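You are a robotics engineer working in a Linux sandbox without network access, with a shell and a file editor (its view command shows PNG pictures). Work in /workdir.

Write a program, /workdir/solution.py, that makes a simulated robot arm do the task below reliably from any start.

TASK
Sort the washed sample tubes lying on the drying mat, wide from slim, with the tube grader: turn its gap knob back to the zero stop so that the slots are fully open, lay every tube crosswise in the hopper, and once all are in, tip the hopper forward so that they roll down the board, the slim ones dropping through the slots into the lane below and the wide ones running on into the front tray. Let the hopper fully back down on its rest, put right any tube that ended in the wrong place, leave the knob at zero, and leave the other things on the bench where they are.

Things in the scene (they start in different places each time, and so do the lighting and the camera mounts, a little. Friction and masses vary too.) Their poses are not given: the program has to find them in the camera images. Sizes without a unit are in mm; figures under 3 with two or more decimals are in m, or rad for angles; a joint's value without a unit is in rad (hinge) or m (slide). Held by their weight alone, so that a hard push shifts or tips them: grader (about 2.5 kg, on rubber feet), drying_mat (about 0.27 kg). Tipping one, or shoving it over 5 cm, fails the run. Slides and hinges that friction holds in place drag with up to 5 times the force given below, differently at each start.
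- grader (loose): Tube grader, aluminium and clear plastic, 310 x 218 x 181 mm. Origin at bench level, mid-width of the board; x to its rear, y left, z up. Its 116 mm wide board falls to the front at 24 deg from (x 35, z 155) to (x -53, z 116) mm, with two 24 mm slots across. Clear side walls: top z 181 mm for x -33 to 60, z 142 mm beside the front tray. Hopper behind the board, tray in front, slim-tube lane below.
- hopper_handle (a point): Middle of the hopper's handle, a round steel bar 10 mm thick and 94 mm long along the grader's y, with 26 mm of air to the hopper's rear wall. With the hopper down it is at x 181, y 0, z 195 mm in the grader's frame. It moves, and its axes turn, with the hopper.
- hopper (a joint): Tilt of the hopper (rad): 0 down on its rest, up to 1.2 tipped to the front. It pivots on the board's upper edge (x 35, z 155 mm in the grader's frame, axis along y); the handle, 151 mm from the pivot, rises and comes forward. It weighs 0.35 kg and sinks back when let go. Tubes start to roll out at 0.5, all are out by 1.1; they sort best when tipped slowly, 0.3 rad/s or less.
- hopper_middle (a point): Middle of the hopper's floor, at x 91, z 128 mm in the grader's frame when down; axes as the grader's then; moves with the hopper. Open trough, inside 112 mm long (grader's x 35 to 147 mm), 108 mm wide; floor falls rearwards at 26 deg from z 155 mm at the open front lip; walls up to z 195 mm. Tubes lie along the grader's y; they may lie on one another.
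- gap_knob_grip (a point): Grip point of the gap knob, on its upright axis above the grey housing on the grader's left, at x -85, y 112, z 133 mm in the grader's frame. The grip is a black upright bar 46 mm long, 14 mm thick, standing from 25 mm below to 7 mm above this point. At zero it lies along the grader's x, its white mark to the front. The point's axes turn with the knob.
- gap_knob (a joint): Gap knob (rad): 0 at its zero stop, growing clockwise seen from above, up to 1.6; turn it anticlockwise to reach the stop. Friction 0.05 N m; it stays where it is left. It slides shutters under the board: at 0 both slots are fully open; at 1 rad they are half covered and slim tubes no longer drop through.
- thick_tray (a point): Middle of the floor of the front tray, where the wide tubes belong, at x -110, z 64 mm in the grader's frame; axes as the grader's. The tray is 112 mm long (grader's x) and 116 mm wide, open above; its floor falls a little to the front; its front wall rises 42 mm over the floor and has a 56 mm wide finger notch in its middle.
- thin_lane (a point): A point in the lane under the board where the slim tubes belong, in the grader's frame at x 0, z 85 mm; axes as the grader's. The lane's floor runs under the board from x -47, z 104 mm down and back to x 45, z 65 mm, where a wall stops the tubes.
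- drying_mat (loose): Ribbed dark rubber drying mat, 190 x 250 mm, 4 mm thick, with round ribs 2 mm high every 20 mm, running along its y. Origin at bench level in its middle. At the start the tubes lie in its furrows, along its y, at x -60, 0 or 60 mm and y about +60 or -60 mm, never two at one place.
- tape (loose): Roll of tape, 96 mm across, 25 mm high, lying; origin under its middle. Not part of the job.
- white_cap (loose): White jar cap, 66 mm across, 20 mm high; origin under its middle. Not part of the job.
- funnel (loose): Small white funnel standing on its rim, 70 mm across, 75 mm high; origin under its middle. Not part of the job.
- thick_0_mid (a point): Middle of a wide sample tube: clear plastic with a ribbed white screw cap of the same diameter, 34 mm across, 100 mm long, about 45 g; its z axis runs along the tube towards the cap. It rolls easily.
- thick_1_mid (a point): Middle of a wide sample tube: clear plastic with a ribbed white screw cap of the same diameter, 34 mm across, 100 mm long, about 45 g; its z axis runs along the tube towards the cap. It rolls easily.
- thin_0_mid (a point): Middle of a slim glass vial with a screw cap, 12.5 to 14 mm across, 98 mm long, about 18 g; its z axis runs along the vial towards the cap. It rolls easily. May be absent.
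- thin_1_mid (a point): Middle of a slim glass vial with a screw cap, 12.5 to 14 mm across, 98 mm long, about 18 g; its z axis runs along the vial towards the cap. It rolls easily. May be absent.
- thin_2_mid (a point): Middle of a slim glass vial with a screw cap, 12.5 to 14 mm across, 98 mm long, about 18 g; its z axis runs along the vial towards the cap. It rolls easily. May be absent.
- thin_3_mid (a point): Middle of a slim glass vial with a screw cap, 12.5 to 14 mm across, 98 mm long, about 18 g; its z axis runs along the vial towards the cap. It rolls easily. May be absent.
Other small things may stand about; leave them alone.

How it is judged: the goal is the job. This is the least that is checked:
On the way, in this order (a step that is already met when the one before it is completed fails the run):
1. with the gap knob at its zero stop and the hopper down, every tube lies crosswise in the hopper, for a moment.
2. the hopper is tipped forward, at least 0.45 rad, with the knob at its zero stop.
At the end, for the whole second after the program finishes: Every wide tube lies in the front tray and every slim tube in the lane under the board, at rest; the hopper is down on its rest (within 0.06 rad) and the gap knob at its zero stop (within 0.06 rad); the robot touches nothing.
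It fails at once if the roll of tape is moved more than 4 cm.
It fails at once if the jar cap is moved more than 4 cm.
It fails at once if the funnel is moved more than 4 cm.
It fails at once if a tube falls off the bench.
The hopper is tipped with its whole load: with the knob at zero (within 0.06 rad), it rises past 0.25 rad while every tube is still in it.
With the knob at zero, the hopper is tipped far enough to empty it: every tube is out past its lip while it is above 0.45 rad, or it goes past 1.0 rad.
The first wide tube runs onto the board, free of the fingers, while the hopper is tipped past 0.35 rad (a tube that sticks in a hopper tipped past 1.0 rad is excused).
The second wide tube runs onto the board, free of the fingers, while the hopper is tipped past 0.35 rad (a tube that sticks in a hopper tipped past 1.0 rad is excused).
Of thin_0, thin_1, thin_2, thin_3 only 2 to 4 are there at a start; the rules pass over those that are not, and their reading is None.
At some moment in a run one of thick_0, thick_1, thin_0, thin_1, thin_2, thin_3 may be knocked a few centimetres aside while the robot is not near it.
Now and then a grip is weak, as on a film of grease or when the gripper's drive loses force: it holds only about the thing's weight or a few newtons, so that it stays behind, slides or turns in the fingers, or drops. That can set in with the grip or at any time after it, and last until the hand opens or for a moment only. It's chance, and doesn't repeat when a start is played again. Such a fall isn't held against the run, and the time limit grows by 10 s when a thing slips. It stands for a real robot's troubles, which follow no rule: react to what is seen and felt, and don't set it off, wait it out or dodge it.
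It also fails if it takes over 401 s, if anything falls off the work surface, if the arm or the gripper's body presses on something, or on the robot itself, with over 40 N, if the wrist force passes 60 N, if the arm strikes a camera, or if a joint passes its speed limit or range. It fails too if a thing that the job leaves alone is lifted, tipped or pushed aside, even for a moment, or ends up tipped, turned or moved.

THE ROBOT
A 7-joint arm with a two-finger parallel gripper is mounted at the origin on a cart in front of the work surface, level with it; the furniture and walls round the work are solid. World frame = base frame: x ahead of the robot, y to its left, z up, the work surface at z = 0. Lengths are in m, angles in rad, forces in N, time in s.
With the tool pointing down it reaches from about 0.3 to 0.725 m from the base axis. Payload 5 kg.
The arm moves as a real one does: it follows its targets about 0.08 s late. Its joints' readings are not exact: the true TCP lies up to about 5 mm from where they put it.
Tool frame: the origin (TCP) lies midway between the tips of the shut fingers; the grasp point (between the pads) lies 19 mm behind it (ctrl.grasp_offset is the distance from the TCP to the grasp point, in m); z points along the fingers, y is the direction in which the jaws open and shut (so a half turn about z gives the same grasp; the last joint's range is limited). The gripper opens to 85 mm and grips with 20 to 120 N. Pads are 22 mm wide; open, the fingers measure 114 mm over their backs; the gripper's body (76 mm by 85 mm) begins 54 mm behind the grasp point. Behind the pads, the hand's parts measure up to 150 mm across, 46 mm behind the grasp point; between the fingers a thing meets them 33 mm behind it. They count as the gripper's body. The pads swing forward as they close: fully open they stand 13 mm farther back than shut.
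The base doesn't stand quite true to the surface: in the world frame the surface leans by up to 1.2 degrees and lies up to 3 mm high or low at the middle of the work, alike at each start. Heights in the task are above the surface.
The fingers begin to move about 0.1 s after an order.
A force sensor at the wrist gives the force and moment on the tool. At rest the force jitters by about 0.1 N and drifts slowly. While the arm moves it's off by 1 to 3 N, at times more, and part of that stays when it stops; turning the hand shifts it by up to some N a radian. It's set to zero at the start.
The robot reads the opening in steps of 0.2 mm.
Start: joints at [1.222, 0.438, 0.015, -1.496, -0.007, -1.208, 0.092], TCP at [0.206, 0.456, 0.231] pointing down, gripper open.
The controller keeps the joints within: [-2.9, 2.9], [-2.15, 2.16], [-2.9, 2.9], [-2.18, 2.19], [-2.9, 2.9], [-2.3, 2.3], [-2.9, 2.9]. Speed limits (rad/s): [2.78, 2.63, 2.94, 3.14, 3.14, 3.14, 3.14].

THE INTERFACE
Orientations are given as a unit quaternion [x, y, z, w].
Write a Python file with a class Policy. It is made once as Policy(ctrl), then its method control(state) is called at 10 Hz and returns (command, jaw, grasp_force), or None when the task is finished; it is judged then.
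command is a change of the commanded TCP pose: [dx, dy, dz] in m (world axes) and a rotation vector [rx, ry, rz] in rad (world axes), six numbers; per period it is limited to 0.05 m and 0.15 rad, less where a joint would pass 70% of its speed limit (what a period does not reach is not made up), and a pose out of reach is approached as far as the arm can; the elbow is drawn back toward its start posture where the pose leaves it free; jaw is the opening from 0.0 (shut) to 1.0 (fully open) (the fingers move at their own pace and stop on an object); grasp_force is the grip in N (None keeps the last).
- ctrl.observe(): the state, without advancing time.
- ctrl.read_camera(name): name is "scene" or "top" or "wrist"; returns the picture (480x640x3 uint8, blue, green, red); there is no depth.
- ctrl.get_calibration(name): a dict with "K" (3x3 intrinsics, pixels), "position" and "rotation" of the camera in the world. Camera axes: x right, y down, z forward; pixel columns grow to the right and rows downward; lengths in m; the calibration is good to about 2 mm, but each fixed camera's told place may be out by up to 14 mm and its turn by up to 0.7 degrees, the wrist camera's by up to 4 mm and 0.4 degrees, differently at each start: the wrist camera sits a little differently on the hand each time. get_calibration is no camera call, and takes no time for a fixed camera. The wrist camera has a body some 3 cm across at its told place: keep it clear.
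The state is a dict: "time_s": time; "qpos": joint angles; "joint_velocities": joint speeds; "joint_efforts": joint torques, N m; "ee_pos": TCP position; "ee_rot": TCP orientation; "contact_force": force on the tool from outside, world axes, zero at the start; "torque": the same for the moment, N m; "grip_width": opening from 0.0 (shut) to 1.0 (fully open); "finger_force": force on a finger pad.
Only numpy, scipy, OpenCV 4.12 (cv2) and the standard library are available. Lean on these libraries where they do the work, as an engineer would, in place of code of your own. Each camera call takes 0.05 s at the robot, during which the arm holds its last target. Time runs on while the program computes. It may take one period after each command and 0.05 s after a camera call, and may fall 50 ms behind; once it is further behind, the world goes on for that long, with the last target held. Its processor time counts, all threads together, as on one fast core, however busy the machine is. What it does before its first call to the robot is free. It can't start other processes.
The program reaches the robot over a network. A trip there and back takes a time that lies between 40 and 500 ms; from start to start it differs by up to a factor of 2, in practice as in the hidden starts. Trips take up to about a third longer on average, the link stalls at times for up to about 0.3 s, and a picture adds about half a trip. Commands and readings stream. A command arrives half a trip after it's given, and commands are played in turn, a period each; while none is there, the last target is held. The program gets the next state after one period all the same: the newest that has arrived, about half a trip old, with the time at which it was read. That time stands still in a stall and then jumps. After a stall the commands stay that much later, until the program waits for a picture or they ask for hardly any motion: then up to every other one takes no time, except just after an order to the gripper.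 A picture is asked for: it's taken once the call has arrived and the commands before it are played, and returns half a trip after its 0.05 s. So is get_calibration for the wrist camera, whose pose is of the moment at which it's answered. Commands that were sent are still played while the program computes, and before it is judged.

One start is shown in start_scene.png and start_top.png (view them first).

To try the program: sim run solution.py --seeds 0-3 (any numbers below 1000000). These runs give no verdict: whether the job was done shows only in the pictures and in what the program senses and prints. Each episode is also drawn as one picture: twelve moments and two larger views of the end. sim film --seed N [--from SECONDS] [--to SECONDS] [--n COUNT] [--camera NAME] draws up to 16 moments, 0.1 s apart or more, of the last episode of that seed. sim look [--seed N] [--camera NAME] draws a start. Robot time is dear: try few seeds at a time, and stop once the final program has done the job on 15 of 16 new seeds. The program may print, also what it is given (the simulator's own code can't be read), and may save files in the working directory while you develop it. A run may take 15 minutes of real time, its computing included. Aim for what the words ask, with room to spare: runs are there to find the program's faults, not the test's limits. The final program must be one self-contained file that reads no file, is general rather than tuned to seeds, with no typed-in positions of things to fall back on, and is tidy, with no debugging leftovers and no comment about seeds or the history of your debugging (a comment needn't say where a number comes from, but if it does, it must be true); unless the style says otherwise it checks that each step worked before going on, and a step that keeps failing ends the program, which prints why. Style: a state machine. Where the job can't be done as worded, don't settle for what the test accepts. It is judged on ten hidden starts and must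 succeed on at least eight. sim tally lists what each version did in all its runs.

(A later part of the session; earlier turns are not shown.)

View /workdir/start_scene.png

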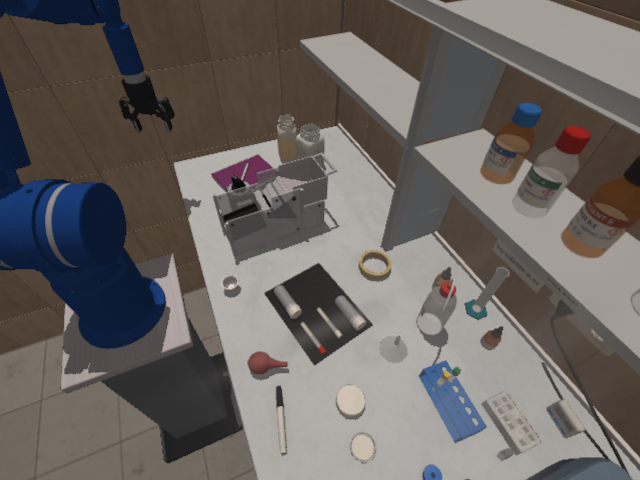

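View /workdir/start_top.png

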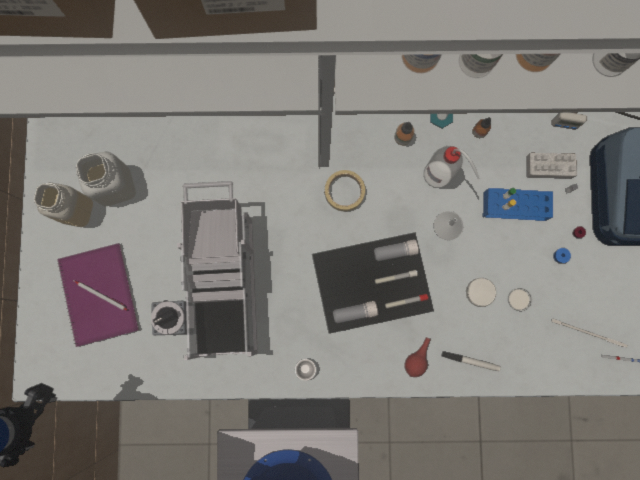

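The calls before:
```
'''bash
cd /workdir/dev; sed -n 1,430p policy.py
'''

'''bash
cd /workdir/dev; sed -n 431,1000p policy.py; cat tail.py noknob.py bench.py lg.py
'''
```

```text


# ---------------------------------------------------------------- planning

TIP_BELOW_AXIS = {WIDE: 7 * MM, SLIM: 3.8 * MM}
FINGER_ROOM = {WIDE: 6 * MM, SLIM: 8.5 * MM}
ENOUGH_ROOM = 2 * MM

# Where the hand's axis goes in the tube's frame, how far the fingertips go below the tube's axis,
# the opening, the least room between a finger and anything else, and the width once gripped.
Grasp = namedtuple("Grasp", "along across depth opening room width")
# The shut fingers come down at `start` in the tube's frame and push it along its axis to `end`.
Slide = namedtuple("Slide", "cost tube start end free")

# The hand's underside behind the fingers, in the tool frame: links, body and camera.
HAND_POINTS = np.array([*product((-19, 19), range(-44, 45, 8), [-45]), *product((-19, 19), range(-68, 69, 8), [-65]),
                        *product(range(-38, 39, 9), (-43, 43), [-73]),
                        *product(range(60, 101, 8), (-18, 0, 18), [-124])]) * MM
# Footprints and heights of the grader's tall parts: x from, x to, y from, y to, top.
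GRADER_BLOCKS = np.array([(-174, -38, -74, -56, 146), (-174, -38, 56, 74, 146), (-38, 192, -74, -53, 200),
                          (-38, 192, 53, 74, 200), (143, 192, -56, 56, 203), (-127, -43, 74, 154, 146)]) * MM


def hits_grader(grader, pose):
    x, y, z = grader.local(Frame(pose[:3], hand_rotation(pose).as_matrix())(HAND_POINTS)).T[:, :, None]
    x0, x1, y0, y1, top = GRADER_BLOCKS.T
    return ((x > x0) & (x < x1) & (y > y0) & (y < y1) & (z < top)).any()


def gripped_width(kind):
    return 2 * BODY_RADIUS[kind] - MM


def obstacles(tube, tubes, clutter=()):
    """Discs (x, y, radius) in a tube's frame that stand for the other tubes and the clutter near it."""
    discs = [(*p[:2], BODY_RADIUS[other.kind]) for other in tubes if other is not tube
             for p in tube.frame.local(axis_points(other, 0.9))]
    near = tube.frame.local(np.reshape(clutter, (-1, 3)))
    discs += [(x, y, 0) for x, y, _ in near[np.hypot(*near.T[:2]) < 0.13]]
    return np.reshape(discs, (-1, 3))


def plan_grasp(kind, discs):
    """The grasp that leaves the fingers most room between a tube and the obstacles."""
    radius = BODY_RADIUS[kind]
    x, y, size = discs.T
    plans = []
    for along in np.array([0, 8, -8, 16, -16, 24, -24, 30, -30]) * MM:
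        beside = np.abs(x - along) < PAD_HALF_WIDTH + 7 * MM
        gaps = np.abs(y) - size - radius - TIP_THICKNESS
        rooms = [np.min(gaps[beside & side] / 2, initial=FINGER_ROOM[kind]) for side in (y > 0, y <= 0)]
        least = min(rooms)
        left, right = np.clip(rooms, 1.5 * MM, max(least, 0) + 4 * MM)
        plans.append((0.03 * abs(along) - min(least, 3.5 * MM),
                      Grasp(along, (left - right) / 2, TIP_BELOW_AXIS[kind], 2 * radius + left + right, least,
                            gripped_width(kind))))
    return min(plans)[1]


def plan_slides(tube, discs, centre):
    """Ways to push a crowded tube along its axis until it can be gripped, favouring those towards `centre`."""
    x, y, size = discs.T
    half = HALF_LENGTH[tube.kind]
    for way, across in product((1, -1), (0, 3 * MM, -3 * MM)):
        for shift in np.arange(16, 81, 8) * MM:
            if plan_grasp(tube.kind, discs - [way * shift, 0, 0]).room > 3 * MM:
                shift += 5 * MM
                start, end = -way * (half + PAD_HALF_WIDTH + 8 * MM), way * (shift - half - PAD_HALF_WIDTH)
                swept = np.abs(x - (start + end) / 2) < abs(end - start) / 2 + PAD_HALF_WIDTH + 7 * MM
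                blocked = swept & (np.abs(y - across) < 1.2 * size + TIP_THICKNESS + 2 * MM)
                bumped = (np.abs(x - way * shift) < half) & (np.abs(y) < 0.8 * (size + RADIUS[tube.kind]))
                cost = (shift + 3 * abs(across) + np.linalg.norm(tube.frame([way * shift, 0, 0]) - centre)
                        + 0.08 * bumped.any() + 0.2 * blocked.any())
                if not (blocked & (size > 0)).any():
                    yield Slide(cost, tube, (start, across), (end, across), not blocked.any())
                break


def resting_places(kinds):
    """(x, z, radius) of tubes that have rolled into the hopper one after another, in a single layer."""
    down = np.array([np.cos(HOPPER_SLOPE), -np.sin(HOPPER_SLOPE)])
    normal = np.array([-down[1], down[0]])
    radii = np.array([RADIUS[kind] for kind in kinds])
    first = (HOPPER_REAR - PIVOT[0] - radii[0] * (1 + normal[0])) / down[0]
    runs = first - np.r_[0, np.cumsum(2 * np.sqrt(radii[1:] * radii[:-1]))]
    return np.c_[PIVOT[::2] + np.outer(runs, down) + np.outer(radii, normal), radii]


def hopper_release(load, kind):
    """(x, z) of a tube's axis when it is let go, the fingertips just clear of the floor and the load."""
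    *others, (x, _, radius) = resting_places([*load, kind])
    finger = radius + 13 * MM
    if x < PIVOT[0] + 12 * MM:
        # It would come to rest at the very lip: lay it on top of the load, towards the rear wall.
        return 108 * MM, max(z + r for _, z, r in others) + radius + 5 * MM
    x = min(x, 76 * MM if kind == WIDE else 58 * MM)
    floor = PIVOT[2] - max(x - finger - PIVOT[0], 0) * np.tan(HOPPER_SLOPE)
    tops = [z + r for other_x, z, r in others if other_x - r < x + finger]
    return x, max([floor, *tops]) + TIP_BELOW_AXIS[kind] + 4 * MM


# ---------------------------------------------------------------- the arm

CREEP_SPEED = 2 * MM


def hand_pose(pos, yaw, lean=0.0):
    """A hand pose: TCP position, heading of the tool's x axis, and lean about that axis."""
    return np.r_[pos, yaw, lean]


def hand_rotation(pose):
    return Rotation.from_euler("ZX", [pose[3], np.pi - pose[4]])


def pose_at(frame, x, y, z):
    """The hand at a point of a frame, pointing down the frame's z with its own x along the frame's."""
    return hand_pose(frame([x, y, z]), frame.yaw, -np.arcsin(frame.rot[2, 1]))


def pad_setback(opening):
    """How far the fingertips stand behind the TCP at an opening."""
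    return PAD_SWING * (opening / MAX_OPENING) ** 2.7


class Arm:
    """Motions, gripper and cameras. The motions are generators of commands."""

    def __init__(self, ctrl):
        self.ctrl = ctrl
        self.state = ctrl.observe()
        self.opening, self.grip_force = MAX_OPENING, 40.0
        self.pose = hand_pose(self.tool.pos, self.tool.yaw)
        self.rotation = Rotation.from_quat(self.state["ee_rot"])
        told = ctrl.get_calibration("wrist")
        self.intrinsics = told["K"]
        self.mount = self.tool.inverse() * quat_frame(told["position"], told["rotation"])

    @property
    def tool(self):
        return quat_frame(self.state["ee_pos"], self.state["ee_rot"])

    @property
    def force(self):
        return np.array(self.state["contact_force"])

    @property
    def width(self):
        return self.state["grip_width"] * MAX_OPENING

    def raised(self, height):
        """The present target, lifted to at least a height."""
        return hand_pose([*self.pose[:2], max(self.pose[2], height)], *self.pose[3:])

    def step(self, pose):
        rotation = hand_rotation(pose)
        command = np.r_[pose[:3] - self.pose[:3], (rotation * self.rotation.inv()).as_rotvec()]
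        self.pose, self.rotation = np.array(pose), rotation
        return command, self.opening / MAX_OPENING, self.grip_force

    def wait(self, seconds):
        for _ in range(round(seconds / PERIOD)):
            yield self.step(self.pose)

    def path(self, waypoints, speed, spin):
        """One pose per period through the waypoints, with eased starts, stops and corners."""
        knots = np.array([self.pose, *waypoints])
        legs = np.diff(knots, axis=0)
        durations = np.maximum(np.linalg.norm(legs[:, :3], axis=1) / speed, np.abs(legs[:, 3:]).max(1) / spin)
        times = np.r_[0, np.cumsum(durations + 1e-6)]
        ticks = np.linspace(0, times[-1], int(np.ceil(times[-1] / PERIOD)) + 1)
        window = np.hanning(9 if speed > 0.1 else 5)[1:-1]
        steps = [np.convolve(np.diff(np.interp(ticks, times, axis)), window / window.sum()) for axis in knots.T]
        return self.pose + np.cumsum(np.transpose(steps), axis=0)

    def move(self, *waypoints, speed=0.25, spin=1.0, abort=None):
        """Follow the waypoints; False if abort() cut the motion short."""
        for pose in self.path(waypoints, speed, spin):
            if abort is not None and abort():
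                return False
            yield self.step(pose)
        return True

    def settle(self, tolerance=1.5 * MM, abort=None):
        """Wait until the readings have caught up with the target and stay there."""
        calm, last_time = 0, None
        for _ in range(25):
            if abort is not None and abort():
                return False
            if self.state["time_s"] != last_time:
                last_time = self.state["time_s"]
                off = np.linalg.norm(self.state["ee_pos"] - self.pose[:3])
                turned = (Rotation.from_quat(self.state["ee_rot"]) * self.rotation.inv()).magnitude()
                calm = calm + 1 if off < tolerance and turned < 6 * tolerance else 0
            if calm >= 3:
                break
            yield self.step(self.pose)
        return True

    def go(self, *waypoints, tolerance=1.5 * MM, **options):
        """Move through free space and settle."""
        yield from self.move(*waypoints, **options)
        yield from self.settle(tolerance)

    def feel(self, *waypoints, speed, limit=6.0):
        """Move close to things; at an unexpected force, go back to the start and return False."""
        start, rest = self.pose, self.force

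        def blocked():
            return np.linalg.norm(self.force - rest) > limit

        if (yield from self.move(*waypoints, speed=speed, abort=blocked)) and (yield from self.settle(abort=blocked)):
            return True
        yield from self.go(start, speed=0.1, tolerance=3 * MM)
        return False

    def creep(self, target, clearance):
        """Creep down to the target; on touching something, stop `clearance` above that instead."""
        rest, start = self.force[2], self.pose

        def touching():
            return self.force[2] - rest > 2.5

        if (yield from self.move(target, speed=CREEP_SPEED, abort=touching)) and (
                yield from self.settle(abort=touching)):
            return
        # Joint friction keeps the hand pressed down after a short retreat, so draw well back first.
        up = unit(start[:3] - target[:3])
        touched = self.state["ee_pos"]
        yield from self.move(hand_pose(touched + up * 16 * MM, *target[3:]), speed=0.1)
        yield from self.wait(0.4)
        yield from self.go(hand_pose(touched + up * clearance, *target[3:]), speed=0.015)

    def grip(self, opening, force=None):
        """Order an opening and wait until the fingers have got there or stopped on something."""
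        before = self.width
        self.opening = min(opening, MAX_OPENING)
        self.grip_force = force or self.grip_force
        still, last = 0, (self.state["time_s"], before)
        for _ in range(30):
            yield self.step(self.pose)
            if self.state["time_s"] != last[0]:
                started = abs(self.width - before) > MM or abs(self.width - self.opening) < MM
                still = still + 1 if started and abs(self.width - last[1]) < 0.3 * MM else 0
                last = (self.state["time_s"], self.width)
            if still >= 2:
                break

    def top_view(self):
        told = self.ctrl.get_calibration("top")
        return View(self.ctrl.read_camera("top"), told["K"], quat_frame(told["position"], told["rotation"]))

    def wrist_view(self):
        """A wrist picture with the hand masked out."""
        image = self.ctrl.read_camera("wrist")
        self.state = self.ctrl.observe()
        view = View(image, self.intrinsics, self.tool * self.mount)
        gap, tip = self.width / 2 - 1.5 * MM, -pad_setback(self.width) - MM
        finger = [(x, y, z) for x in (-PAD_HALF_WIDTH, PAD_HALF_WIDTH)
                  for y, z in ((gap, tip), (gap + 0.012, tip), (gap, tip - 0.04), (gap + 0.025, tip - 0.02))]
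        links = [(x, y, z) for x in (-0.02, 0.018)
                 for y, z in ((gap, tip - 0.04), (gap + 0.03, tip - 0.03), (0.08, -0.07), (0.015, -0.07))]
        for part, side in product((finger, links), (1, -1)):
            view.usable[view.covered(self.tool(np.multiply(part, [1, side, 1]))) > 0] = 0
        view.usable[450:] = 0
        return view

    def calibrate_mount(self):
        """Correct the wrist camera's place on the hand by where it sees the open pads."""
        view = View(self.ctrl.read_camera("wrist"), self.intrinsics, self.mount)
        pads, share = fit_rigid(view, PAD_EDGES, Frame(), (4 * MM, 4 * MM, 4 * MM, 0, 0, 0), (14, 8, 4))
        if share >= 0.8:
            self.mount = pads.inverse() * self.mount
        return share >= 0.8


# ---------------------------------------------------------------- the job

CARRY_HEIGHT = 0.235
TRAY_VIEWPOINT = (-0.11, -0.055, 0.22)
FULL_TILT = 1.1
KNOB_TOLERANCE = 0.04


class Failure(Exception):
    """A step can't be done; the message says why."""


class State(Enum):
    SURVEY = auto()         # top picture: grader, mat, number of tubes
    FIND_GRADER = auto()
    CHECK_KNOB = auto()
    TURN_KNOB = auto()
    VIEW_EMPTY = auto()     # picture of the empty grader, to compare later ones with
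    CHOOSE_TUBE = auto()
    SEARCH_BENCH = auto()   # for tubes that have left the mat
    AIM = auto()            # close look at the chosen tube
    SLIDE_TUBE = auto()     # away from a neighbour that leaves no room for a finger
    TAKE_TUBE = auto()
    CHECK_GRIP = auto()     # where the tube sits in the fingers, seen over the dark mat
    LOAD_TUBE = auto()
    CHECK_LOAD = auto()
    PUT_ON_MAT = auto()
    TIP_HOPPER = auto()
    INSPECT = auto()
    CLEAR_TRAY = auto()     # take out what lies in the tray
    PUT_RIGHT = auto()      # a missorted tube into the tray or through the slot
    DONE = auto()


class Place(Enum):
    MAT = auto()
    BENCH = auto()
    TRAY = auto()
    BOARD = auto()


class Policy:
    def __init__(self, ctrl):
        self.arm = Arm(ctrl)
        self.home = self.arm.pose
        self.grader = self.dial = self.mat = self.knob_angle = None
        self.first_top = self.top_mat = self.clutter = None
        self.viewpoint = self.empty_view = self.last_view = None
        self.on_mat = []            # tubes last seen on the mat
        self.outside = Counter()    # tubes known to be outside the grader, by kind
        self.missing = Counter()    # tubes that were searched for in vain
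        self.false_leads = []       # places on the bench where a close look showed no tube
        self.load = []              # kinds in the hopper, in the order of loading
        self.tipped = False
        self.tube = self.place = self.grasp = self.slide = self.overhang = None
        self.clearing = False       # the tray is being emptied
        self.released = False
        self.tries = Counter()
        self.handlers = {state: getattr(self, state.name.lower()) for state in State if state != State.DONE}
        self.commands = self.run()

    def control(self, state):
        self.arm.state = state
        return next(self.commands, None)

    def run(self):
        state = State.SURVEY
        try:
            while state != State.DONE:
                self.report(state.name)
                state = yield from self.handlers[state]()
            self.report("done: the tubes are sorted")
        except Failure as failure:
            self.report(f"giving up in {state.name}: {failure}")

    def report(self, text):
        print(f"{self.arm.state['time_s']:6.1f} s  {text}")

    def attempt(self, step, limit):
        self.tries[step] += 1
        if self.tries[step] > limit:
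            raise Failure(f"could not {step} in {limit} tries")

    @property
    def tray(self):
        return self.grader * Frame(TRAY_MIDDLE, turn("y", -TRAY_SLOPE))

    def over_grader(self, x, y, z, yaw=np.pi / 2, lean=0.0):
        return hand_pose(self.grader([x, y, z]), self.grader.yaw + yaw, lean)

    def over_mat(self, x, y, z):
        return hand_pose(self.mat([x, y, z]), self.mat.yaw + np.pi / 2)

    def look_from(self, *waypoints, tolerance=2 * MM):
        """Rise clear of everything, open the hand and take a wrist picture at the last waypoint."""
        if self.arm.pose[2] < CARRY_HEIGHT - 0.02:
            yield from self.arm.move(self.arm.raised(CARRY_HEIGHT), speed=0.2)
        self.arm.opening = MAX_OPENING
        yield from self.arm.go(*waypoints, tolerance=tolerance)
        return self.arm.wrist_view()

    # ---- grader and knob

    def survey(self):
        self.attempt("find the grader and the mat", 3)
        top = self.arm.top_view()
        self.grader, mat = rough_grader(top), rough_mat(top)
        if self.grader is None or mat is None or not self.arm.calibrate_mount():
            yield from self.arm.go(self.arm.pose + [0.01, -0.03, 0.02, 0.3, 0])
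            return State.SURVEY
        self.first_top, self.home = top, self.arm.pose
        self.mat = self.top_mat = fit_rigid(top, MAT_EDGES, mat, (3 * MM, 3 * MM, 0, 0, 0, 0.03), (4, 2))[0]
        self.clutter = self.mat.local(clutter_outlines(top, self.mat))
        tubes = find_tubes(top, self.mat * Frame([0, 0, MAT_TOP]), MAT_HALF, yaws=CROSSWISE)
        self.outside = Counter(tube.kind for tube in tubes) | Counter({WIDE: 2, SLIM: 2})
        self.report(f"{self.outside[WIDE]} wide and {self.outside[SLIM]} slim tubes")
        return State.FIND_GRADER

    def find_grader(self):
        self.attempt("measure the grader", 3)
        x = 0.02 * self.tries["measure the grader"] - 0.01
        view = yield from self.look_from(self.arm.raised(0.29), self.over_grader(x, -0.01, 0.31), tolerance=1.3 * MM)
        grader, share = locate(view, GRADER_EDGES, self.grader)
        if share < 0.55:
            return State.FIND_GRADER
        self.grader = grader
        return State.CHECK_KNOB

    def check_knob(self):
        self.attempt("see the knob at zero", 6)
        self.arm.opening = MAX_OPENING
        x = KNOB[0] - 0.035 + 0.005 * self.tries["see the knob at zero"]
        yield from self.arm.go(self.over_grader(x, KNOB[1], 0.2, yaw=0))
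        view = self.arm.wrist_view()
        self.dial, _ = fit_rigid(view, DIAL_EDGES, self.grader, (4 * MM, 4 * MM, 0, 0, 0, 0), (10, 5, 3))
        self.knob_angle = read_knob(view, self.dial)
        if self.knob_angle is None:
            return State.CHECK_KNOB
        self.report(f"knob at {self.knob_angle:.2f} rad")
        at_stop = self.knob_angle < KNOB_TOLERANCE and self.tries["turn the knob to its stop"]
        return State.VIEW_EMPTY if at_stop else State.TURN_KNOB

    def turn_knob(self):
        self.attempt("turn the knob to its stop", 4)
        arm, height, opening = self.arm, KNOB[2] - 13 * MM, 38 * MM

        def pose(z, angle):
            return hand_pose(self.dial([*KNOB[:2], z]), self.grader.yaw - angle)

        arm.opening = opening
        yield from arm.go(pose(KNOB_TOP + 15 * MM, self.knob_angle), tolerance=2.5 * MM)
        if (yield from arm.feel(pose(height, self.knob_angle), speed=0.04)):
            yield from arm.grip(0, 25)
            yield from arm.move(pose(height, min(0.08, self.knob_angle)), spin=0.6, speed=0.05)
```

```text
            # A little past zero, so that the stop sets the angle; the fingers give that much.
            yield from arm.move(pose(height, -0.03), spin=0.2, speed=0.05)
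            yield from arm.wait(0.6)
            yield from arm.grip(opening)
        yield from arm.move(pose(0.18, 0) if arm.pose[3] > self.grader.yaw else arm.raised(0.185), speed=0.1)
        return State.CHECK_KNOB

    def view_empty(self):
        self.viewpoint = self.over_grader(0.03, -0.035, 0.275)
        self.empty_view = self.last_view = yield from self.look_from(self.viewpoint, tolerance=1.3 * MM)
        self.track_grader(self.empty_view)
        return State.CHOOSE_TUBE

    def track_grader(self, view):
        grader, share = fit_rigid(view, GRADER_EDGES, self.grader, (3 * MM, 3 * MM, 0, 0, 0, 0.01), (10, 6, 3))
        self.report(f"track {(self.grader.inverse() * grader).pos / MM} {(self.grader.inverse() * grader).yaw / MM:.0f} {share:.2f}")
        if share > 0.4:
            self.grader = grader

    # ---- picking up

    def choose_tube(self):
        view = yield from self.look_from(self.over_mat(0, 0, CARRY_HEIGHT), tolerance=2.5 * MM)
        mat, share = locate(view, MAT_EDGES, self.mat)
        if share < 0.5:
            self.attempt("measure the mat", 3)
            return State.CHOOSE_TUBE
        self.mat = mat
        self.on_mat = find_tubes(view, self.mat * Frame([0, 0, MAT_TOP]), MAT_HALF)
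        self.report(f"mat {[(t.kind, np.round(self.mat.local(t.frame.pos)[:2] / MM)) for t in self.on_mat]}")
        self.outside |= Counter(tube.kind for tube in self.on_mat)
        if self.clearing:
            return State.CLEAR_TRAY
        if self.on_mat:
            # The wide tubes go in first, to lie at the hopper's rear and follow the slim ones down the board.
            self.tube = max(self.on_mat, key=lambda tube: (
                RADIUS[tube.kind], plan_grasp(tube.kind, obstacles(tube, self.on_mat)).room))
            self.place = Place.MAT
            return State.AIM
        if +self.outside:
            return State.SEARCH_BENCH
        return State.INSPECT if self.tipped else State.TIP_HOPPER

    def search_bench(self):
        """With the arm back at its start, and so its shadow too, a stray tube is what is new in the top picture."""
        self.attempt("fetch a tube from the bench", 5)
        arm = self.arm
        via = hand_pose(self.grader([0, 0, 0.3]), self.home[3])
        above_home = hand_pose([*self.home[:2], 0.3], self.home[3])
        yield from arm.go(arm.raised(0.28), via, above_home, self.home, tolerance=2 * MM)
        top = arm.top_view()
        yield from arm.move(above_home, via)
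        to_world = self.mat * self.top_mat.inverse()
        patches = new_on_bench(self.first_top, top, self.top_mat, to_world.inverse() * self.grader)
        for patch in sorted(patches, key=lambda patch: abs(patch.length - 0.105)):
            frame = to_world * patch.frame
            tube_like = patch.area > 700 * MM ** 2 and 0.06 < patch.length < 0.2
            in_reach = REACH[0] < np.hypot(*frame.pos[:2]) < REACH[1] and frame.pos[0] > self.grader([-0.25, 0, 0])[0]
            if tube_like and in_reach and sum(np.linalg.norm(frame.pos - p) < 0.03 for p in self.false_leads) < 2:
                likelier = (WIDE, SLIM) if patch.area > 2400 * MM ** 2 else (SLIM, WIDE)
                kind = next(kind for kind in likelier if self.outside[kind] > 0)
                self.tube = self.facing(Tube(kind, frame * Frame([0, 0, RADIUS[kind] - 0.01])))
                if self.tube is not None:
                    self.place = Place.BENCH
                    return State.AIM
        self.report(f"not found within reach on the bench: {dict(+self.outside)}")
        self.missing, self.outside = self.missing + self.outside, Counter()
        return State.INSPECT if self.tipped else State.TIP_HOPPER

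    def facing(self, tube):
        """The tube with its x axis the way the hand's can go: camera to the left if the grader allows.

        None if the hand has no room either way.
        """
        ends = [tube.frame, tube.frame * Frame(rot=turn("z", np.pi))]
        for frame in sorted(ends, key=lambda frame: abs(frame.yaw - 0.6)):
            if abs(frame.yaw) < 2.2 and not hits_grader(self.grader, pose_at(frame, 0, 0, -TIP_BELOW_AXIS[tube.kind])):
                return Tube(tube.kind, frame)
        return None

    def aim(self):
        self.attempt("pick up a tube", 6)
        arm, sought = self.arm, self.facing(self.tube)
        if sought is None:
            raise Failure("a tube lies too close to the grader for the hand")
        hover = pose_at(sought.frame, -0.045, 0, 0.075)
        if hits_grader(self.grader, hover):
            hover = pose_at(sought.frame, 0, 0, 0.075)
        overhead = hand_pose([*hover[:2], CARRY_HEIGHT], *hover[3:])
        yield from arm.go(*([hover] if self.in_the_open(hover) else [overhead, hover]), tolerance=1.8 * MM)
        view = arm.wrist_view()
        if self.place == Place.MAT:
            tubes = find_tubes(view, self.mat * Frame([0, 0, MAT_TOP]), MAT_HALF)
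        else:
            retry = any(np.linalg.norm(sought.frame.pos - p) < 0.04 for p in self.false_leads)
            tubes = find_tubes(view, sought.frame * Frame([0, 0, -RADIUS[sought.kind]]),
                               (0.05, 0.04) if retry else (0.025, 0.016), [sought.kind],
                               ALL_YAWS if retry else np.radians(np.arange(-15, 16, 3)), dark=False)[:1]
        tubes = [self.facing(tube) or tube for tube in tubes]
        same = [tube for tube in tubes if tube.kind == sought.kind
                and (self.place == Place.BENCH or np.linalg.norm(tube.frame.pos - sought.frame.pos) < 0.02)]
        if not same:
            if self.place == Place.BENCH:
                self.false_leads.append(sought.frame.pos)
            return State.CHOOSE_TUBE
        self.tube = same[0]
        self.on_mat = [tube for tube in self.on_mat if not overlap(tube, self.tube)]
        clutter = self.mat(self.clutter)
        self.grasp = plan_grasp(self.tube.kind, obstacles(self.tube, tubes, clutter))
        self.report(f"aim {sought.frame.local(self.tube.frame.pos) / MM} {np.array(self.grasp) / MM}")
        if self.grasp.room < ENOUGH_ROOM and self.tries["pick up a tube"] < 5:
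            crowded = [tube for tube in tubes if plan_grasp(tube.kind, obstacles(tube, tubes, clutter)).room < ENOUGH_ROOM]
            slides = [slide for tube in crowded for slide in plan_slides(tube, obstacles(tube, tubes, clutter), self.mat.pos)]
            if slides:
                self.slide = min(slides, key=lambda slide: slide.cost)
                return State.SLIDE_TUBE
        return State.TAKE_TUBE

    def in_the_open(self, pose):
        """Whether the hand can come and go there on a slant, as it can over the mat well away from the grader."""
        return self.place == Place.MAT and pose[3] > 0.5 and self.grader.local(pose[:3])[1] < -0.19

    def slide_tube(self):
        arm, (_, tube, start, end, free) = self.arm, self.slide
        self.report(f"slide {np.array([*start, *end]) / MM} {free}")
        height = -0.25 * RADIUS[tube.kind] if self.place == Place.MAT else 0
        arm.opening = 0
        yield from arm.go(pose_at(tube.frame, *start, 0.06), pose_at(tube.frame, *start, 0.025), speed=0.12)
        if (yield from arm.feel(pose_at(tube.frame, *start, height), speed=0.02 if free else CREEP_SPEED)):
            yield from arm.feel(pose_at(tube.frame, *end, height), speed=0.025)
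            backed_off = arm.pose + np.r_[tube.frame.rot[:, 0] * np.sign(start[0]) * 4 * MM, 0, 0]
            yield from arm.move(backed_off, speed=0.03)
        yield from arm.move(arm.raised(0.06), speed=0.1)
        return State.CHOOSE_TUBE

    def take_tube(self):
        arm, grasp, (kind, frame) = self.arm, self.grasp, self.tube
        in_grader, crowded = self.place in (Place.TRAY, Place.BOARD), grasp.room < ENOUGH_ROOM

        def at(height):
            """The hand with its fingertips, once they grip, at a height over the tube's axis."""
            return pose_at(frame, grasp.along, grasp.across, height - pad_setback(grasp.width))

        arm.opening = grasp.opening
        if in_grader:
            yield from arm.move(hand_pose([*at(0.07)[:2], CARRY_HEIGHT], *at(0.07)[3:]), at(0.07), speed=0.15)
        yield from arm.go(at(0.035 if crowded else RADIUS[kind] + 10 * MM), speed=0.12)
        if crowded or in_grader or (kind == SLIM and self.place == Place.BENCH) or self.tries["pick up a tube"] > 2:
            if not crowded:
                yield from arm.go(at(RADIUS[kind] + 3 * MM), speed=0.03)
            swing = pad_setback(grasp.opening) - pad_setback(grasp.width)
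            yield from arm.creep(at(-grasp.depth - 8 * MM * (kind == SLIM)), 2.2 * MM + swing)
        elif not (yield from arm.feel(at(-grasp.depth), speed=0.03 if grasp.room > 3.5 * MM else 0.008)):
            return self.start_over()
        yield from arm.grip(0, 40)
        self.report(f"grip {arm.width / MM:.1f} {arm.force}")
        if in_grader:
            kind = WIDE if arm.width > 28 * MM else SLIM
            self.grasp = grasp = grasp._replace(width=max(arm.width, gripped_width(SLIM)))
        if not self.holding():
            yield from arm.grip(grasp.opening)
            yield from arm.move(at(0.06), speed=0.08)
            return self.start_over()
        if in_grader:
            over_floor = frame.local(arm.tool.pos)[2] + RADIUS[self.tube.kind]
            self.tube, self.grasp = Tube(kind, frame), grasp._replace(depth=RADIUS[kind] - over_floor)
            self.outside[kind] = self.outside[kind] + 1 if self.tipped else max(self.outside[kind], 1)
        self.overhang = self.see_overhang(10 * MM) if self.place == Place.MAT else None
        yield from arm.move(at(0.045), speed=0.1)
        if not self.in_the_open(arm.pose):
            yield from arm.move(arm.raised(CARRY_HEIGHT), speed=0.2)
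        several = abs(grasp.width - gripped_width(kind)) > 3 * MM
        if several or (self.place == Place.TRAY and kind == WIDE and self.tipped):
            return State.PUT_ON_MAT
        if in_grader and self.tipped and self.skew(frame) < 0.05:
            self.overhang = 0.0     # it stays between the same two walls
        return State.CHECK_GRIP if self.overhang is None else self.delivery()

    def start_over(self):
        self.report("the tube was not gripped")
        return {Place.TRAY: State.CLEAR_TRAY, Place.BOARD: State.INSPECT}.get(self.place, State.CHOOSE_TUBE)

    def delivery(self):
        return State.PUT_RIGHT if self.tipped else State.LOAD_TUBE

    def holding(self):
        return abs(self.arm.width - self.grasp.width) < max(3 * MM, 0.1 * self.grasp.width)

    def see_overhang(self, reach):
        """How far the held tube's middle lies along the tool's x; None unless its end shows on a dark ground."""
        view = self.arm.wrist_view()
        shifts = np.arange(-reach, reach, 0.25 * MM) - self.grasp.along
        held = Tube(self.tube.kind, self.arm.tool * Frame([0, 0, -self.grasp.depth]))
        contrast = end_contrast(view, held, shifts)[0]
        self.report(f"overhang {shifts[contrast.argmax()] / MM:.1f} {contrast.max():.2f}")
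        return shifts[contrast.argmax()] if contrast.max() > 0.5 else None

    def free_spot(self):
        """(x, y) of the stretch of furrow that is farthest from the tubes on the mat."""
        def room(spot):
            stretch = self.mat([(spot[0], spot[1] + y, 0) for y in np.linspace(-0.05, 0.05, 11)])
            return min([0.06, *(level_distance(stretch, axis_points(t)) - RADIUS[t.kind] for t in self.on_mat)])

        return max(product((0, 0.02, -0.02, 0.06, -0.06), (0, 0.05, -0.05)), key=room)

    def bring_over_mat(self):
        """Carry the held tube to a free spot low over the mat, and return the spot."""
        x, y = self.free_spot()
        y -= self.overhang or 0
        heights = (CARRY_HEIGHT, 0.06) if self.arm.pose[2] > 0.15 else (0.06,)
        yield from self.arm.go(*(self.over_mat(x, y, z) for z in heights), tolerance=3 * MM)
        return x, y

    def check_grip(self):
        yield from self.bring_over_mat()
        if not self.holding():
            self.report("the tube slipped out")
            return State.CHOOSE_TUBE
        self.overhang = self.see_overhang(25 * MM)
        return State.PUT_ON_MAT if self.overhang is None or abs(self.overhang) > 33 * MM else self.delivery()

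    def put_on_mat(self):
        arm = self.arm
        x, y = yield from self.bring_over_mat()
        if self.holding():
            height = MAT_TOP + RADIUS[self.tube.kind] - self.grasp.depth + 5 * MM
            yield from arm.go(self.over_mat(x, y, height), speed=0.03)
            yield from arm.grip(arm.width + 8 * MM)
        yield from arm.move(arm.raised(0.07), speed=0.08)
        return State.CHOOSE_TUBE

    # ---- loading and tipping

    def carry_to(self, x, z):
        """Bring the held tube in from the side and centre it between the walls; False if it was lost."""
        entry = x + 0.02 * (x > 0) * (x < 0.08)
        waypoints = [self.over_grader(x, -self.overhang, z)]
        if self.grader.local(self.arm.pose[:3])[1] < -0.1:
            waypoints[:0] = [self.over_grader(entry, y, CARRY_HEIGHT) for y in (-0.15, -0.04)]
        yield from self.arm.go(*waypoints)
        if not self.holding():
            self.report("the tube slipped out")
        return self.holding()

    def lower_and_release(self, x, z):
        """Lower the held tube until its axis is at (x, 0, z) and let go; False if it caught on something."""
        arm = self.arm
        final = self.over_grader(x, -self.overhang, z - self.grasp.depth)
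        if not (yield from arm.feel(final, speed=0.04, limit=4.5)):
            self.report("the tube caught on the way down")
            self.attempt("lower a tube into the grader", 4)
            yield from arm.move(arm.raised(CARRY_HEIGHT + 0.02), speed=0.1)
            return False
        yield from arm.grip(2 * RADIUS[self.tube.kind] + 8 * MM)
        yield from arm.move(arm.raised(CARRY_HEIGHT), speed=0.15)
        self.tries["pick up a tube"] = 0
        return True

    def load_tube(self):
        x, z = hopper_release(self.load, self.tube.kind)
        self.released = False
        if (yield from self.carry_to(x, 0.215)):
            self.grader, _ = fit_rigid(self.arm.wrist_view(), GRADER_EDGES, self.grader, (MM, MM, 0, 0, 0, 0), (6, 4, 3))
            self.released = yield from self.lower_and_release(x, z)
            if not self.released and self.holding():
                return State.PUT_ON_MAT
        return State.CHECK_LOAD

    def hopper_changes(self, before, after):
        inside = after.covered(self.grader(box((0.04, -0.05, 0.14), (0.143, 0.05, 0.19)))) & after.usable
        patches = changes(before, after, inside, self.grader([0, 0, 0.15])[2], 0.035, 7, 11)
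        self.report(f"tray fill {tray_fill(after, self.tray, 0) / MM:.0f} hopper {[(round(p.area / MM ** 2), round(p.length / MM), round(float(self.skew(p.frame)), 2)) for p in patches[:3]]}")
        return [patch for patch in patches if patch.area > 450 * MM ** 2 and patch.length > 45 * MM]

    def skew(self, frame):
        """The angle between a frame's x axis and the crosswise direction."""
        return abs(wrap(frame.yaw - self.grader.yaw - np.pi / 2, np.pi))

    def check_load(self):
        view = yield from self.look_from(self.viewpoint)
        arrived, kind = self.hopper_changes(self.last_view, view), self.tube.kind
        self.last_view = view
        if arrived:
            self.outside[kind] -= 1
            if self.skew(arrived[0].frame) > 0.35:
                self.report("a tube seems to lie askew in the hopper")
        else:
            self.report("the tube does not show in the hopper")
        if arrived or self.released:
            self.load.append(kind)
        fill = tray_fill(view, self.tray, 0)
        if fill > 10 * MM:
            self.report("a tube has run into the tray too early")
            escaped = WIDE if fill > 22 * MM else SLIM
            if (arrived or self.released) and escaped in self.load:
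                self.load.remove(escaped)
            return State.CLEAR_TRAY
        return State.CHOOSE_TUBE

    def tip_hopper(self):
        self.attempt("tip the hopper", 4)
        arm, opening = self.arm, 24 * MM
        give = np.zeros(3)      # how far the hand has yielded, in the hopper's axes

        def pose(tilt, back=0.0):
            # The hand leans towards the robot and turns half as far as the hopper, which keeps it off the shelf.
            lean = 0.2 + 0.5 * tilt
            bar = PIVOT + turn("y", -tilt) @ (HANDLE - PIVOT + give)
            return self.over_grader(*(bar + (13 * MM - back) * np.array([np.sin(lean), 0, -np.cos(lean)])), lean=lean)

        def swing(tilt, rate):
            """One period along the arc, yielding to forces across it; returns the tilt and the force along it."""
            force = (arm.force - rest) @ self.grader.rot @ turn("y", -tilt)
            outward = unit(HANDLE - PIVOT)
            for axis in (outward, np.array([0, 1, 0])):
                excess = force @ axis - np.clip(force @ axis, -2, 2)
                give[:] = np.clip(give + 0.01 * MM * excess * axis, -10 * MM, 10 * MM)
            yield arm.step(pose(tilt + rate * PERIOD))
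            return tilt + rate * PERIOD, force @ np.cross(outward, [0, 1, 0])

        def held():
            return arm.width > 5 * MM

        yield from arm.move(arm.raised(CARRY_HEIGHT))
        arm.opening = opening
        yield from arm.go(self.over_grader(0.1, -0.03, 0.27), pose(0, 0.065), pose(0, 0.03), tolerance=2 * MM)
        rest, tilt, emptied = arm.force, 0.0, False
        if (yield from arm.feel(pose(0), speed=0.025)):
            yield from arm.grip(0, 20)
            while held() and tilt < FULL_TILT:
                tilt, _ = yield from swing(tilt, 0.2 if tilt < 0.35 else 0.12)
            for _ in range(15):
                yield from swing(tilt, 0)
            emptied, along = held(), 0.0
            while held() and tilt > 0.025 and not (tilt < 0.12 and along > 8):
                tilt, along = yield from swing(tilt, -0.25 if tilt > 0.2 else -0.08)
            yield from arm.wait(0.4)
            yield from arm.grip(opening if held() else 0)
            self.report(f"give {give / MM} tilt {tilt:.3f}")
        yield from arm.move(pose(tilt, 0.065), speed=0.08)
        if not emptied:
            self.report("the handle slipped out")
            view = yield from self.look_from(self.viewpoint)
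            self.track_grader(view)
            return State.TIP_HOPPER
        self.tipped = True
        return State.INSPECT

    # ---- checking the result

    def inspect(self):
        self.attempt("get every tube into its place", 6)
        view = yield from self.look_from(self.viewpoint, tolerance=1.3 * MM)
        self.track_grader(view)
        if any(patch.area > 800 * MM ** 2 for patch in self.hopper_changes(self.empty_view, view)) and (
                not self.tries["empty the hopper"]):
            self.attempt("empty the hopper", 1)
            self.report("the hopper does not look empty and down")
            return State.TIP_HOPPER
        above_tray = yield from self.look_from(self.over_grader(*TRAY_VIEWPOINT))
        fill, sign = tray_fill(above_tray, self.tray, RADIUS[WIDE]), vial_sign(above_tray, self.tray)
        self.report(f"tray {fill / MM:.1f} {sign:.3f}")
        if fill > 3.5 * RADIUS[WIDE]:
            del self.missing[WIDE]
        excess = fill - (2 - self.missing[WIDE]) * 2 * RADIUS[WIDE]
        if self.aim_at_board(view, wide_missing=excess < -8 * MM):
            return State.TAKE_TUBE
        if abs(excess) > 4 * MM or sign > 0.04:
            self.report("the tray does not hold just the wide tubes")
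            self.attempt("get just the wide tubes into the tray", 1)
            return State.CLEAR_TRAY
        if +self.missing:
            raise Failure(f"the rest are sorted, but these tubes were never found: {dict(self.missing)}")
        return State.DONE

    def aim_at_board(self, view, wide_missing):
        """Choose a tube that has stayed on the board, if there is one. Vials seen through the slots lie crosswise."""
        board = self.grader * Frame(BOARD_MIDDLE, turn("y", -BOARD_SLOPE))
        region = view.covered(board(box((-0.05, -0.052, 0), (0.045, 0.052, 0.02))))
        for patch in changes(self.empty_view, view, region, board.pos[2] + 0.01, 0.1, 7, 7):
            askew = self.skew(patch.frame) > 0.35
            kind = WIDE if wide_missing and patch.area > 2000 * MM ** 2 else SLIM
            if patch.length > 75 * MM and (askew or kind == WIDE):
                x, y, _ = board.local(patch.frame.pos)
                heading = patch.frame.yaw - self.grader.yaw if askew else np.pi / 2
                tube = self.facing(Tube(kind, board * Frame([x, y * askew, RADIUS[kind]], turn("z", heading))))
                if tube is None:
                    raise Failure("a tube is stuck on the board where the hand has no room")
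                self.report(f"a {kind} tube is stuck on the board")
                self.tube, self.place = tube, Place.BOARD
                self.grasp = Grasp(0, 0, 10 * MM, gripped_width(kind) + 26 * MM, ENOUGH_ROOM, gripped_width(kind))
                return True
        return False

    def clear_tray(self):
        """Tubes in the tray touch one another, so they are taken together, one finger in the front notch."""
        view = yield from self.look_from(self.over_grader(*TRAY_VIEWPOINT))
        fill = tray_fill(view, self.tray, RADIUS[WIDE])
        self.report(f"tray {fill / MM:.1f}")
        self.clearing = fill > 6 * MM
        if not self.clearing:
            return State.CHOOSE_TUBE
        self.attempt("empty the tray", 5)
        again = self.tries["empty the tray"] % 2 == 0
        kind = WIDE if fill > (52 if again else 29) * MM else SLIM
        span = min(fill, MAX_OPENING - 8 * MM)
        x = TRAY_FRONT + (span / 2 if again else fill - span / 2)
        self.tube, self.place = Tube(kind, self.tray * Frame([x, 0, RADIUS[kind]], turn("z", np.pi / 2))), Place.TRAY
        # Wide tubes are gripped high, over any vials beside them.
        self.grasp = Grasp(0, 0, 3.5 * MM, min(span + 12 * MM, MAX_OPENING), ENOUGH_ROOM, max(span - 8 * MM, 0))
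        return State.TAKE_TUBE

    def put_right(self):
        x, z = (-0.105, 0.092) if self.tube.kind == WIDE else (UPPER_SLOT[0], UPPER_SLOT[2] + 15 * MM)
        if (yield from self.carry_to(x, 0.215)):
            if (yield from self.lower_and_release(x, z)):
                self.outside[self.tube.kind] -= 1
            else:
                return State.PUT_ON_MAT
        if self.clearing:
            return State.CLEAR_TRAY
        return State.CHOOSE_TUBE if +self.outside else State.INSPECT

# ---- development logging
import pickle, zlib
np.set_printoptions(precision=2, suppress=True, linewidth=200)
_Policy = Policy
class Policy(_Policy):
    def __init__(self, ctrl):
        super().__init__(ctrl)
        self.log = dict(views=[], trace=[]); self.cur = ''
        for name in ('wrist_view', 'top_view'):
            def wrapped(*a, f=getattr(self.arm, name)):
                v = f(*a)
                self.log['views'].append(dict(t=self.arm.state['time_s'], state=self.cur, image=v.image, K=v.K, cam=(v.camera.pos, v.camera.rot), usable=np.packbits(v.usable), tool=(self.arm.tool.pos, self.arm.tool.rot), width=self.arm.width, name=a, grader=self.grader and (self.grader.pos, self.grader.rot), mat=self.mat and (self.mat.pos, self.mat.rot), kind=self.tube and self.tube.kind))
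                return v
            setattr(self.arm, name, wrapped)
    def report(self, text):
        if text.isupper():
            self.cur = text
            if text in ('AIM', 'TAKE_TUBE', 'LOAD_TUBE', 'CHOOSE_TUBE', 'CHECK_LOAD', 'SURVEY', 'FIND_GRADER', 'CHECK_KNOB', 'VIEW_EMPTY'): return
        super().report(text)
    def save(self, say=1):
        name = '%08x' % zlib.crc32(self.log['views'][0]['image'].tobytes())
        if say or len(self.log['trace']) == 100: print('log', name)
        pickle.dump(self.log, open(f'/workdir/dev/data/{name}.pkl', 'wb'))
    def control(self, st):
        self.log['trace'].append((self.cur, st['time_s'], *st['ee_pos'], *self.arm.pose, *st['contact_force'], *st['torque'], st['grip_width'] * 85, st['finger_force'], *st['qpos']))
        try:
            out = super().control(st)
        except Exception:
            import traceback; print(traceback.format_exc()); out = None
        if len(self.log['trace']) % 100 == 0: self.save(0)
        if out is None or (st['time_s'] > 395 and not hasattr(self, 'saved')): self.saved = 1; self.save()
        return out
_P2=Policy
class Policy(_P2):
    def check_knob(self):
        if not self.tipped:
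            return State.VIEW_EMPTY
        return (yield from super().check_knob())
    def view_empty(self):
        yield from super().view_empty()
        return State.INSPECT if self.tipped else State.CHOOSE_TUBE
    def tip_hopper(self):
        r=yield from super().tip_hopper()
        return State.CHECK_KNOB if not self.tries["turn the knob to its stop"] else r
_P2=Policy
class Policy(_P2):
    def measure_grader(self):
        self.home=self.arm.pose.copy(); self.spots=[]
        yield from self.arm.move(self.raised(0.29), hand_pose([0.42,0.1,0.3],1.57))
        return State.CHOOSE_TUBE
    def choose_tube(self):
        r=yield from super().choose_tube()
        if len(self.spots)>=1:
            tubes=find_tubes(view_last(self),self.surface,MAT_HALF,ALL_YAWS); self.tube=min(tubes,key=lambda t:RADIUS[t.kind])
        return r
    def load_tube(self):
        arm=self.arm; n=len(self.spots); k=self.tube.kind
        x,y,a=[(-0.135,0.03,0.1),(-0.185,0.02,-0.15),(-0.06,0.16,-1.5)][n]
        P=lambda z: hand_pose(self.mat([x,y,z]),self.mat.yaw+np.pi/2+a)
        yield from arm.go(self.raised(0.08),P(0.08),P(0.035))
        yield from arm.feel(P(RADIUS[k]-self.grasp.depth+0.002),0.02)
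        yield from arm.grip(2*RADIUS[k]+0.006); yield from arm.move(P(0.1)); self.spots.append((x,y,a)); self.tries.clear()
        if n<2: return State.CHOOSE_TUBE
        yield from arm.move(self.raised(0.3)); arm.opening=MAX_OPENING
        yield from arm.go(hand_pose([0.42,0.1,0.3],1.57),np.r_[self.home[:2],0.3,self.home[3:]],self.home)
        arm.fixed_view('top'); arm.fixed_view('scene')
        yield from arm.move(self.raised(0.3), hand_pose([0.42,0.1,0.3],1.57))
        for (x,y,a) in self.spots:
            yaw=self.mat.yaw+np.pi/2+a if abs(a)<1 else self.mat.yaw+np.pi/2+a
            for z in ((0.24,0.085) if abs(a)<1 else (0.24,)):
                yield from arm.go(hand_pose(self.mat([x,y,z])-0.045*np.array([np.cos(yaw),np.sin(yaw),0]),yaw),tolerance=0.002); arm.wrist_view()
            yield from arm.move(self.raised(0.24))
        return State.DONE
def view_last(s):
    d=s.log['views'][-1]; return View(d['image'],d['K'],Frame(*d['cam']))
import sys,pickle,numpy as np,cv2
from mont import mont
from vision import *
np.set_printoptions(precision=1,suppress=True,linewidth=200)
def load(n): return pickle.load(open(f'/workdir/dev/data/{n}.pkl','rb'))
def view(d):
    v=View(d['image'],d['K'],Frame(*d['cam']));v.usable=np.unpackbits(d['usable']).reshape(480,640);return v
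def draw(im,v,E,col=(0,0,255)):
    for a,b in zip(v.project(E.a),v.project(E.b)): cv2.line(im,tuple((a*16).astype(int)),tuple((b*16).astype(int)),col,1,cv2.LINE_AA,4)
def show(f): return np.r_[f.pos*1000,Rotation.from_matrix(f.rot).as_euler('ZYX')*1000]
if __name__=='__main__':
    L=load(sys.argv[1])
    if sys.argv[2]=='l':
        print([(i,round(d['t']),d['state']) for i,d in enumerate(L['views'])])
    if sys.argv[2]=='v':
        ims=[]
        for i in sys.argv[3:]:
            d=L['views'][int(i)];im=d['image'].copy()
            cv2.drawContours(im,cv2.findContours(1-view(d).usable,cv2.RETR_LIST,cv2.CHAIN_APPROX_NONE)[0],-1,(0,120,0))
            cv2.putText(im,f"{i} {d['t']:.0f} {d['state']}",(5,20),0,.6,(0,0,255),2);ims.append(im)
        mont(ims,'/workdir/m1.png',3 if len(ims)>4 else 2)
    if sys.argv[2]=='t':
        a,b=map(float,sys.argv[3:5]);k=int(sys.argv[5]) if len(sys.argv)>5 else 1
        for r in [r for r in L['trace'] if a<=r[1]<=b][::k]:
            r=np.array(r[1:]);print('%.1f'%r[0],r[1:4]*1000,'err',(r[1:4]-r[4:7])*1000,'yaw %.2f lean %.2f'%tuple(r[7:9]),'F',r[9:12],'T',np.round(r[12:15]*10,1),'w',r[15:17])
```

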